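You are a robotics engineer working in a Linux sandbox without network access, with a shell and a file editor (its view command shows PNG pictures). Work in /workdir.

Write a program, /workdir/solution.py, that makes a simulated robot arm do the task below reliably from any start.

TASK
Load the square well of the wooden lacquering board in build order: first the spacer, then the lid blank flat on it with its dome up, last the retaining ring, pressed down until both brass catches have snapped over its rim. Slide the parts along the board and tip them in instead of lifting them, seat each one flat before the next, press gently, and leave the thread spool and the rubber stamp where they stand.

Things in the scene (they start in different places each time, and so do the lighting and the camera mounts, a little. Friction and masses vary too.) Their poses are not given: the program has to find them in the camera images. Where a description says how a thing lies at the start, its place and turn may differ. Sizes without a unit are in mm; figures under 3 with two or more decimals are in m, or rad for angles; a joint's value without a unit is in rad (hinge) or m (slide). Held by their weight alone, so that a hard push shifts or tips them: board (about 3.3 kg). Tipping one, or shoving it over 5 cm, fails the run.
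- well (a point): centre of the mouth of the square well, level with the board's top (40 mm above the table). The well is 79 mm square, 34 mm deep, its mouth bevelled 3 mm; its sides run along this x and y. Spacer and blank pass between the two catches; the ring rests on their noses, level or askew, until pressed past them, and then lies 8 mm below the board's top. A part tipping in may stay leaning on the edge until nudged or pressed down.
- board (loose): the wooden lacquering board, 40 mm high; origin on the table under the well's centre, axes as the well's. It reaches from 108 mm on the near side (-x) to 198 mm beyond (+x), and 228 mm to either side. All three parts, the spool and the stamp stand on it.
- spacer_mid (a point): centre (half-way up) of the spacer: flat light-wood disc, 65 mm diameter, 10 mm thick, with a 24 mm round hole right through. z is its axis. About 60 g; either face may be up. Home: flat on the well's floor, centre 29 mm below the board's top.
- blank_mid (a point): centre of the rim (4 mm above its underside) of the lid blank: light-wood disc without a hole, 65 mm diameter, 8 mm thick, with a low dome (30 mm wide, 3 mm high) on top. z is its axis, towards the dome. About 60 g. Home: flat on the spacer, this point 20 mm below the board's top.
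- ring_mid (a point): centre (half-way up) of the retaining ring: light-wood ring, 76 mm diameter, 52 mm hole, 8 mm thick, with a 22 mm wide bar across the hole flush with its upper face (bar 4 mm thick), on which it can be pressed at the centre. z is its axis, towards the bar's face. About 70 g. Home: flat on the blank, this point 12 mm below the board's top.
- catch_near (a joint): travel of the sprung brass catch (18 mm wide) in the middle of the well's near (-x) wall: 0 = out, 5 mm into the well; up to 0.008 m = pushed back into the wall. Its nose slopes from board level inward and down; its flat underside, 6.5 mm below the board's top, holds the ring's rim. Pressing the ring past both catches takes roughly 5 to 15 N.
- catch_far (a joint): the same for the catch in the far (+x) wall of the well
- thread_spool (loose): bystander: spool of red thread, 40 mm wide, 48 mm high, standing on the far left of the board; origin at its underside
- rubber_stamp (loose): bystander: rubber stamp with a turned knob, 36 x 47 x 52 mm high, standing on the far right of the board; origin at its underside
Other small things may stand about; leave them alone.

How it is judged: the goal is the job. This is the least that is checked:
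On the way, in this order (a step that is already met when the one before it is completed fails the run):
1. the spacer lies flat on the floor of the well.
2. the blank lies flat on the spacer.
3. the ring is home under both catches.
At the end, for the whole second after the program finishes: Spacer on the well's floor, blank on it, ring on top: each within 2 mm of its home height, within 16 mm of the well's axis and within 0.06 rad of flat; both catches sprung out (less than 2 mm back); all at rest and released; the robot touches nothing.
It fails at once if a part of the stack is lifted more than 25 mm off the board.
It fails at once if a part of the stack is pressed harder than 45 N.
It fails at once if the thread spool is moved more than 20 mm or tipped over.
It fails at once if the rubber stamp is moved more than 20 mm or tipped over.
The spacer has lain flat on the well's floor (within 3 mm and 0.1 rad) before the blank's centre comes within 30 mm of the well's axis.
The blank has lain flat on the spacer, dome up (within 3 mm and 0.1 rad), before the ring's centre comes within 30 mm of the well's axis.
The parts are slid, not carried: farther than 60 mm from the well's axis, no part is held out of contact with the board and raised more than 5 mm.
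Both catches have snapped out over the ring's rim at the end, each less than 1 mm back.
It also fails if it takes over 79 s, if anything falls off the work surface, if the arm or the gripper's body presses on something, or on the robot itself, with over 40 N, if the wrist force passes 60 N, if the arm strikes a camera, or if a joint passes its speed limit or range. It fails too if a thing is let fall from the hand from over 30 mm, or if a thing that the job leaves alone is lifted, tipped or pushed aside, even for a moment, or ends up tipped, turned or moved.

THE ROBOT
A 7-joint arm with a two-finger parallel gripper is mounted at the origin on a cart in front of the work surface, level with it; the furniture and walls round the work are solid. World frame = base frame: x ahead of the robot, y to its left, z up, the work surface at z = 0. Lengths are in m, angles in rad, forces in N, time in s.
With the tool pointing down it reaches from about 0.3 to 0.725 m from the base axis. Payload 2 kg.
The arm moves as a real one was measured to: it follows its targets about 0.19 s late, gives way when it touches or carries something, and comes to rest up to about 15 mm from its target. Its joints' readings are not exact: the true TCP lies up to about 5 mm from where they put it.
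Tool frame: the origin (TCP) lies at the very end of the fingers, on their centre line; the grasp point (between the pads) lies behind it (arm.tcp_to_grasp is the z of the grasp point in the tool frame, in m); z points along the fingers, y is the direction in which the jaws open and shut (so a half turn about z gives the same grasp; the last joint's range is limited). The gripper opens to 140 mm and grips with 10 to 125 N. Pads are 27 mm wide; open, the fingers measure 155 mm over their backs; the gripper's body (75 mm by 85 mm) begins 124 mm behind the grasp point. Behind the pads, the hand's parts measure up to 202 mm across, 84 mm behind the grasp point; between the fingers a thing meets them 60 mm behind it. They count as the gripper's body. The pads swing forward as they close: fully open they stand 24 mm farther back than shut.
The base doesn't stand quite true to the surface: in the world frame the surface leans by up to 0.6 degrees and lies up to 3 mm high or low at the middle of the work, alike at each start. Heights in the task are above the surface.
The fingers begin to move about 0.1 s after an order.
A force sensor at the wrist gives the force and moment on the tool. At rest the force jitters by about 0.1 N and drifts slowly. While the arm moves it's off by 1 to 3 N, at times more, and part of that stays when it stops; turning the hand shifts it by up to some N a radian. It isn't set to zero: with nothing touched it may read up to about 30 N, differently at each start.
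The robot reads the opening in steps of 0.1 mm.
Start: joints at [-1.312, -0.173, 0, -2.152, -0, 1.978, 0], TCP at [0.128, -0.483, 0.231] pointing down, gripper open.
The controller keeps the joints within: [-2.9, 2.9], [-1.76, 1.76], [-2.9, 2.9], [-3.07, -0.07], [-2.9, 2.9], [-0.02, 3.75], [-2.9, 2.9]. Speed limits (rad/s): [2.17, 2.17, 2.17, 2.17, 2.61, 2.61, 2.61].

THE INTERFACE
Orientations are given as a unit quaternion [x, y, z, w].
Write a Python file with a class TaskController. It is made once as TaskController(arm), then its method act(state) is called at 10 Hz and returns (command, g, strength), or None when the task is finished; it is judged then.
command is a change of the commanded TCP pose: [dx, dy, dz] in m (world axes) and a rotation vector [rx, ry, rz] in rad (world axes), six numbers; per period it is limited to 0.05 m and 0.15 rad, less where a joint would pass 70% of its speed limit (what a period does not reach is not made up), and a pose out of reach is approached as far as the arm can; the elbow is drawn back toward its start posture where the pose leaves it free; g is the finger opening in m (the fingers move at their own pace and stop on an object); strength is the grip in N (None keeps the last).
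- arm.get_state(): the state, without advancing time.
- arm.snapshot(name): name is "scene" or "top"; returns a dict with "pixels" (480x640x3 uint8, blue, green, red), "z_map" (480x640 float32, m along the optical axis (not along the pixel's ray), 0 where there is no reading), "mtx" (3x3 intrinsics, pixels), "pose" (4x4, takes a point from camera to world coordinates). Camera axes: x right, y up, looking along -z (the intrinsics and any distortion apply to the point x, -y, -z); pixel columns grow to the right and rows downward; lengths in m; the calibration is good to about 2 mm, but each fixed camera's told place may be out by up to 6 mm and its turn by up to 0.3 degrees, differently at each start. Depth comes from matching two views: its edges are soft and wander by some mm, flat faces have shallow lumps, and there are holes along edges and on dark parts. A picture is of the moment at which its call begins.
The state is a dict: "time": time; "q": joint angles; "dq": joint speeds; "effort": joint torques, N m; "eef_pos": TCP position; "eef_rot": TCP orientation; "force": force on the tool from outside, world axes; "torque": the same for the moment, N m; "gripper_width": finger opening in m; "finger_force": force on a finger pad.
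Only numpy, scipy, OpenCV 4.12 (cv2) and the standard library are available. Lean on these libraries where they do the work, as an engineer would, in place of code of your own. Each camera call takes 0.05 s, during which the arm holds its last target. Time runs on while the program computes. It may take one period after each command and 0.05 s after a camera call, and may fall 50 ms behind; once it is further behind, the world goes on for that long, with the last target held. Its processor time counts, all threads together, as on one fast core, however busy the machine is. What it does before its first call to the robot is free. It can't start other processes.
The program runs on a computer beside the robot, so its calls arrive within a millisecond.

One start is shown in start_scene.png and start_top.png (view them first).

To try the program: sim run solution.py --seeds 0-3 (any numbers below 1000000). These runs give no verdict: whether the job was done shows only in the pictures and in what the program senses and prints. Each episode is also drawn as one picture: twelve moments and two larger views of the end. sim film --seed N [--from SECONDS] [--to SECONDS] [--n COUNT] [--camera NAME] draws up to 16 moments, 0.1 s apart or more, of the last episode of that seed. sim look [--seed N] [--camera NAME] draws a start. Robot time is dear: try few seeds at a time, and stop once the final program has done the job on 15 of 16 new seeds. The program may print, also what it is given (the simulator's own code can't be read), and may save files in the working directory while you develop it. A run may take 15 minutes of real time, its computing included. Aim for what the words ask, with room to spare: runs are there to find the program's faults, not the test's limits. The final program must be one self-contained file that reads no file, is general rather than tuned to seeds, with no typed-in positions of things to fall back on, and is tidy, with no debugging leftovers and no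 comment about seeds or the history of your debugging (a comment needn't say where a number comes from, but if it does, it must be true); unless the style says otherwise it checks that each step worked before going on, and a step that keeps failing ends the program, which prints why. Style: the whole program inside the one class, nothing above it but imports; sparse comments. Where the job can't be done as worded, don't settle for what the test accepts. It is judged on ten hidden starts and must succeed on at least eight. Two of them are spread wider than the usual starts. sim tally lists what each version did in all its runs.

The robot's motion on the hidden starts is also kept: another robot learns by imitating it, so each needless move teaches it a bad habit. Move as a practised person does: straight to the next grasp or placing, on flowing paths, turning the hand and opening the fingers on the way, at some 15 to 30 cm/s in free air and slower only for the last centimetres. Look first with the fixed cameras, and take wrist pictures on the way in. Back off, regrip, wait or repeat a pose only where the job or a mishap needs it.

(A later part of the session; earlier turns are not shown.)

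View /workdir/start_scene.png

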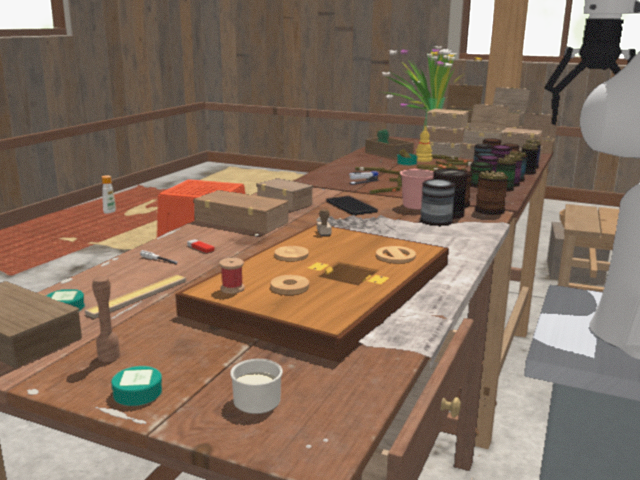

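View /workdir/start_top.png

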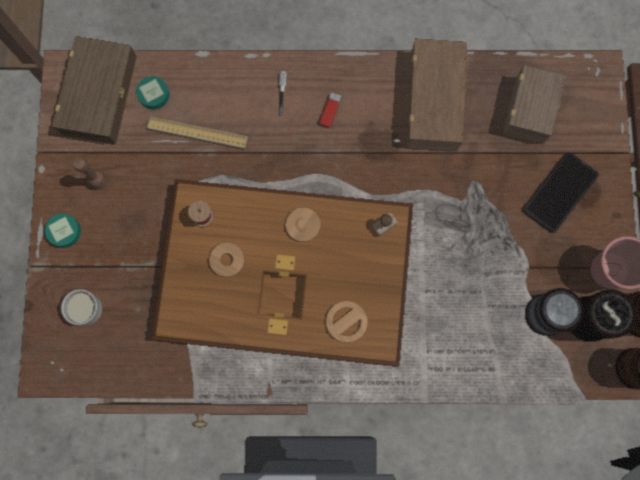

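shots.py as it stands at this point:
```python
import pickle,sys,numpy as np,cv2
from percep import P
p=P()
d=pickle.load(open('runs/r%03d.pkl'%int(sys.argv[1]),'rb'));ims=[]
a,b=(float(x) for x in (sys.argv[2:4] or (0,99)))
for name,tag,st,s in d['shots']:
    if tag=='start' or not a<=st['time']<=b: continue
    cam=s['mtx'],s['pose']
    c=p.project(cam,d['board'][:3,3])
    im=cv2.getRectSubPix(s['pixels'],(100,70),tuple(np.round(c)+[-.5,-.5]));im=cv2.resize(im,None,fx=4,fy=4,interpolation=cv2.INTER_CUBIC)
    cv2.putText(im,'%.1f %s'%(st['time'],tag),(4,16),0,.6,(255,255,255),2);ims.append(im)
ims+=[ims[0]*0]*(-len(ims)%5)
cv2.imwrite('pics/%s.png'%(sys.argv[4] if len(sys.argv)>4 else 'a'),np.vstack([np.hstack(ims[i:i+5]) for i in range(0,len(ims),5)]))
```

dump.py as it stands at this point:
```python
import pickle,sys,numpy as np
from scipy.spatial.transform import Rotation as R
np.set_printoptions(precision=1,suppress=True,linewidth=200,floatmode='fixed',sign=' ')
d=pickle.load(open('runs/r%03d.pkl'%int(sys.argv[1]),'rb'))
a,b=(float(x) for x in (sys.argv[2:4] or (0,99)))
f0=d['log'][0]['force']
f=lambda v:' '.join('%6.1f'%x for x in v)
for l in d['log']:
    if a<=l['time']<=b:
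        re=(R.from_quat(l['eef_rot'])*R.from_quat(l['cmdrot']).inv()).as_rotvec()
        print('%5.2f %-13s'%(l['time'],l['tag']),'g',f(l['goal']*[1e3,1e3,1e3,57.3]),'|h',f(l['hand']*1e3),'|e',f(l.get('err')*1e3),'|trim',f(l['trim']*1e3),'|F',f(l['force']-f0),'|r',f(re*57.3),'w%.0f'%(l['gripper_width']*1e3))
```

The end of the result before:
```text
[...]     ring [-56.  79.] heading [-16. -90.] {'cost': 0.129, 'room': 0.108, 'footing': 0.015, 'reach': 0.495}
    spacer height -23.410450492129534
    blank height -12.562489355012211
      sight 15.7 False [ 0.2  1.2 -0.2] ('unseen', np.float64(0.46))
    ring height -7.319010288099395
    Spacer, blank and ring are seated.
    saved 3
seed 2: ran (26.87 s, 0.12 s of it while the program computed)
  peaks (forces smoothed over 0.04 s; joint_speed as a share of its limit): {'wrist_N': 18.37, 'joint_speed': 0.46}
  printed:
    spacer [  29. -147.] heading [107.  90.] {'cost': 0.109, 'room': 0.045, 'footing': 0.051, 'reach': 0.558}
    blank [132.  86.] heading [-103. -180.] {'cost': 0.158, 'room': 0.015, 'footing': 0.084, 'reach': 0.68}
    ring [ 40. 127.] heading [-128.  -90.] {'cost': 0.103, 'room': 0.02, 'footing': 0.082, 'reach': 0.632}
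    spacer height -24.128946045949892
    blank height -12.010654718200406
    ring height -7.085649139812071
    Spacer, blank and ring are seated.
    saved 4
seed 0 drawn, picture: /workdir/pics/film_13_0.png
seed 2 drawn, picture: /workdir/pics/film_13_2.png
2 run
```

```bash
cd /workdir; python3 shots.py 3 18 99 a; python3 shots.py 4 18.5 99 b; python3 dump.py 3 18 24 | cut -c1-165; sim tally | tail -2
```

View /workdir/pics/a.png

View /workdir/pics/b.png

```text
18.05 slide ring    g    0.0   78.1    2.5  -90.0 |h    0.1   94.9    2.3 |e   -0.1   -0.7    0.2 |trim    0.2   -0.2    0.2 |F    2.3   -0.2    0.9 |r   -0.2    0.8
18.15 slide ring    g    0.0   72.2    2.5  -90.0 |h    0.9   89.2    2.3 |e   -0.9   -0.9    0.2 |trim    0.1   -0.3    0.3 |F    2.0   -0.7   -0.0 |r   -0.3    0.8
18.25 slide ring    g    0.0   66.2    2.5  -90.0 |h    0.5   83.5    2.4 |e   -0.5   -1.2    0.1 |trim   -0.0   -0.4    0.3 |F    1.6   -1.3   -0.2 |r   -0.2    0.8
18.40 slide ring    g    0.0   60.2    2.5  -90.0 |h   -0.7   75.7    2.9 |e    0.7   -2.4   -0.4 |trim    0.1   -0.8    0.2 |F    2.5   -0.4    0.7 |r   -0.1    0.8
18.50 slide ring    g    0.0   54.2    2.5  -90.0 |h   -1.1   71.0    3.3 |e    1.1   -3.6   -0.8 |trim    0.2   -1.3    0.1 |F    2.0   -0.6   -0.2 |r   -0.1    0.8
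18.65 slide ring    g    0.0   48.8    2.5  -90.0 |h   -0.0   63.3    3.7 |e    0.0   -2.3   -1.2 |trim    0.2   -1.6   -0.1 |F    2.4    0.6   -0.3 |r   -0.0    0.6
18.75 slide ring    g    0.0   45.8    2.5  -90.0 |h   -0.3   58.8    3.4 |e    0.3   -3.4   -0.9 |trim    0.3   -2.1   -0.2 |F    3.0   -0.5    0.5 |r    0.0    0.6
18.90 press ring    g    0.0   47.2    4.8  -90.0 |h   -0.7   50.8    2.6 |e    0.7   -1.3   -0.1 |trim    0.4   -2.3   -0.2 |F    3.2   -0.1   -0.1 |r    0.1   -0.5
19.00 press ring    g    0.0   48.3   10.6  -90.0 |h   -0.4   47.1    2.5 |e    0.4   -0.7    0.0 |trim    0.4   -2.4   -0.2 |F    2.6   -1.1   -0.2 |r    0.5   -0.4
19.15 press ring    g    0.0   44.0   15.5  -90.0 |h    0.3   46.3    3.9 |e   -0.3    0.8    0.6 |trim    0.4   -2.3   -0.1 |F    2.3   -1.1   -0.1 |r    0.2   -0.8
19.25 press ring    g    0.0   35.7   18.1  -90.0 |h    0.2   46.3    6.8 |e   -0.2    1.8    2.7 |trim    0.4   -2.0    0.3 |F    1.4   -0.8   -0.2 |r    0.0   -0.8
19.40 press ring    g    0.0   27.0   18.8  -90.0 |h   -0.1   44.0   13.6 |e    0.1    0.6    1.2 |trim    0.4   -1.9    0.4 |F    2.4   -0.8   -0.5 |r    0.1   -0.7
19.50 press ring    g    0.0   18.2   18.1  -90.0 |h   -0.3   39.4   17.0 |e    0.3   -2.0    0.6 |trim    0.4   -2.2    0.5 |F    2.4   -0.2    0.4 |r    0.2    0.6
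19.65 press ring    g    0.0    9.7   16.2  -90.0 |h   -0.2   28.9   19.6 |e    0.2   -0.8   -0.9 |trim    0.4   -2.3    0.4 |F    2.5   -0.3    0.6 |r    0.2    0.7
19.75 press ring    g    0.0    2.2   12.3  -90.0 |h   -0.6   21.9   19.4 |e    0.6   -1.9   -1.1 |trim    0.5   -2.6    0.2 |F    1.6   -0.9    0.6 |r    0.0    0.6
19.90 press ring    g    0.0    0.0    8.0  -90.0 |h   -0.8   10.5   17.3 |e    0.8    0.3   -0.8 |trim    0.6   -2.6    0.1 |F    1.0   -1.6    0.4 |r   -0.2    0.7
20.00 press ring    g    0.0    0.0    5.0  -90.0 |h   -0.6    4.4   14.6 |e    0.6   -0.7   -0.0 |trim    0.7   -2.7    0.1 |F    2.6   -1.0    0.1 |r   -0.2    0.6
20.15 press ring    g    0.0    0.0    2.0  -90.0 |h   -0.3   -0.8    8.8 |e    0.3    1.1   -0.0 |trim    0.8   -2.5    0.1 |F    2.4   -1.9    0.4 |r   -0.0    0.7
20.25 press ring    g    0.0    0.0   -1.0  -90.0 |h   -0.3   -1.2    5.8 |e    0.3    1.2   -0.0 |trim    0.8   -2.3    0.1 |F    2.2   -0.7   -0.0 |r   -0.1    0.8
20.40 press ring    g    0.0    0.0   -4.0  -90.0 |h    0.3   -1.3    2.5 |e   -0.3    1.3   -0.0 |trim    0.8   -2.1    0.1 |F    2.3   -0.7    0.4 |r   -0.1    0.7
20.50 press ring    g    0.0    0.0   -7.0  -90.0 |h    0.6   -1.3    0.4 |e   -0.6    1.3   -0.0 |trim    0.7   -2.0    0.1 |F    2.1   -1.1    0.1 |r   -0.1    0.6
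20.65 press ring    g    0.0    0.0  -10.0  -90.0 |h    0.7   -1.4   -3.2 |e   -0.7    1.4   -0.0 |trim    0.6   -1.8    0.1 |F    2.6   -1.0    0.0 |r   -0.1    0.7
20.75 press ring    g    0.0    0.0  -13.0  -90.0 |h    0.4   -1.3   -5.6 |e   -0.4    1.3   -0.0 |trim    0.5   -1.6    0.1 |F    1.9   -0.9   -0.1 |r   -0.1    0.7
20.90 press ring    g    0.0    0.0  -16.0  -90.0 |h    1.0   -1.1   -7.0 |e   -1.0    1.1   -0.0 |trim    0.4   -1.4    0.1 |F    1.5   -0.9    4.0 |r   -0.2    0.4
21.00 press ring    g    0.0    0.0  -19.0  -90.0 |h    1.0   -1.1   -7.0 |e   -0.0    0.0   -0.0 |trim    0.4   -1.4    0.1 |F    0.6   -1.1    5.8 |r   -0.2    0.1
21.15 press ring    g    0.0    0.0  -22.0  -90.0 |h    0.9   -1.1   -7.0 |e   -0.0    0.0   -0.0 |trim    0.4   -1.4    0.1 |F    0.4   -0.8    7.9 |r   -0.2   -0.2
21.25 press ring    g    0.0    0.0  -25.0  -90.0 |h    0.9   -1.1   -7.1 |e   -0.0    0.0   -0.0 |trim    0.4   -1.4    0.1 |F    0.5   -0.8    9.3 |r   -0.2   -0.4
21.40 press ring    g    0.0    0.0  -28.0  -90.0 |h    0.8   -1.1   -7.1 |e   -0.0    0.0   -0.0 |trim    0.4   -1.4    0.1 |F    0.5   -0.5   11.1 |r   -0.2   -0.7
21.50 press ring    g    0.0    0.0  -31.0  -90.0 |h    0.8   -1.1   -7.2 |e   -0.0    0.0   -0.0 |trim    0.4   -1.4    0.1 |F    0.4   -0.5   12.6 |r   -0.2   -1.0
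21.65 press ring    g    0.0    0.0  -34.0  -90.0 |h    0.7   -1.1   -7.2 |e   -0.0    0.0   -0.0 |trim    0.4   -1.4    0.1 |F    0.5   -0.3   14.4 |r   -0.3   -1.2
21.75 press ring    g    0.0    0.0  -37.0  -90.0 |h    0.7   -1.1   -7.3 |e   -0.0    0.0   -0.0 |trim    0.4   -1.4    0.1 |F    0.3   -0.2   16.2 |r   -0.3   -1.5
21.90 withdraw      g    0.0    0.0   -4.4  -90.0 |h    0.6   -1.1   -7.3 |e   -0.6    1.1    0.0 |trim    0.3   -1.3    0.1 |F    0.0   -0.4   18.2 |r    0.1   -0.6
22.00 withdraw      g    0.0    0.0    3.7  -90.0 |h    0.7   -1.1   -7.3 |e   -0.7    1.1   -0.1 |trim    0.2   -1.1    0.1 |F    0.2   -0.5   16.9 |r    0.4   -0.4
22.15 withdraw      g    0.0    0.0   17.5  -90.0 |h    0.7   -0.8   -5.7 |e   -0.7    0.8    0.6 |trim    0.1   -1.0    0.2 |F    2.3   -0.7   -0.7 |r    0.6   -0.3
22.25 withdraw      g    0.0    0.0   36.3  -90.0 |h    0.4   -0.2   -1.4 |e   -0.4    0.2    3.5 |trim    0.1   -1.0    0.7 |F    1.6   -1.0   -0.5 |r    0.8   -0.2
22.40 withdraw      g    0.0    0.0   55.2  -90.0 |h    0.9    0.8   13.9 |e   -0.9   -0.8    1.7 |trim   -0.1   -1.1    0.9 |F    2.0   -0.2   -0.3 |r    0.8   -0.5
22.50 withdraw      g    0.0    0.0   68.9  -90.0 |h    1.0    1.1   27.6 |e   -1.0   -1.1    4.0 |trim   -0.2   -1.2    1.5 |F    1.6   -0.8    0.2 |r    0.8   -1.0
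22.65 withdraw      g    0.0    0.0   77.1  -90.0 |h    0.4    1.1   51.9 |e   -0.4   -1.1    0.8 |trim   -0.3   -1.4    1.6 |F    1.4   -0.8    1.5 |r    0.5   -1.1
22.75 withdraw      g    0.0    0.0   80.0  -90.0 |h   -0.7    0.9   64.4 |e    0.7   -0.9    1.8 |trim   -0.2   -1.5    1.9 |F    1.7   -0.4    1.4 |r    0.3   -1.2
22.90 withdraw      g    0.0    0.0   80.0  -90.0 |h   -1.9    0.4   76.5 |e    1.9   -0.4   -0.5 |trim    0.1   -1.6    1.8 |F    2.2   -0.2    1.0 |r    0.2   -1.0
23.00 withdraw      g    0.0    0.0   80.0  -90.0 |h   -2.0    0.1   80.0 |e    2.0   -0.1   -0.5 |trim    0.4   -1.6    1.7 |F    1.7   -0.9    0.5 |r    0.3    0.1
23.15 withdraw      g    0.0   -4.4   81.2  -90.0 |h   -1.4    0.1   81.3 |e    1.4   -0.1   -1.3 |trim    0.6   -1.6    1.5 |F    2.3   -0.8    0.3 |r    0.3   -0.6
23.25 withdraw      g    0.0  -10.4   82.8  -90.0 |h   -1.4    0.2   81.3 |e    1.4   -0.2   -1.3 |trim    0.8   -1.7    1.4 |F    2.4   -0.4    0.2 |r    0.5   -0.7
23.40 withdraw      g    0.0  -22.8   86.2  -90.0 |h   -0.8   -3.7   81.7 |e    0.8   -0.1   -0.6 |trim    0.9   -1.7    1.3 |F    2.3   -0.6    0.4 |r    0.5   -0.7
23.50 withdraw      g    0.0  -40.6   91.1  -90.0 |h   -0.1   -8.3   82.5 |e    0.1   -0.9    0.0 |trim    0.9   -1.8    1.3 |F    2.2    0.7   -0.5 |r    0.7   -0.8
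23.65 withdraw      g    0.0  -62.9   97.2  -90.0 |h    0.8  -20.4   86.0 |e   -0.8   -0.7   -0.2 |trim    0.8   -1.9    1.3 |F    1.8   -0.6   -0.5 |r    0.6   -0.8
23.75 withdraw      g    0.0  -86.4  103.6  -90.0 |h    1.1  -32.4   89.5 |e   -1.1   -4.0    0.6 |trim    0.6   -2.5    1.3 |F    1.9    0.7    0.5 |r    0.5   -0.9
23.85 withdraw      g    0.0 -110.0  110.0  -90.0 |h    1.0  -49.5   94.3 |e   -1.0   -2.9    0.0 |trim    0.5   -2.9    1.3 |F    3.3    1.1    0.8 |r    0.3   -1.0
23.95 withdraw      g    0.0 -133.6  116.4  -90.0 |h    0.7  -71.5  100.3 |e   -0.7    1.5   -1.2 |trim    0.4   -2.7    1.2 |F    4.4   -1.1   -0.2 |r    0.1   -1.4
version 5, exp.py: 2 runs, on seeds 0,2; peak wrist force 19 N, highest fall 6 mm, largest shift of a thing to be left alone 0 mm
The program as it stands hasn't run.
```

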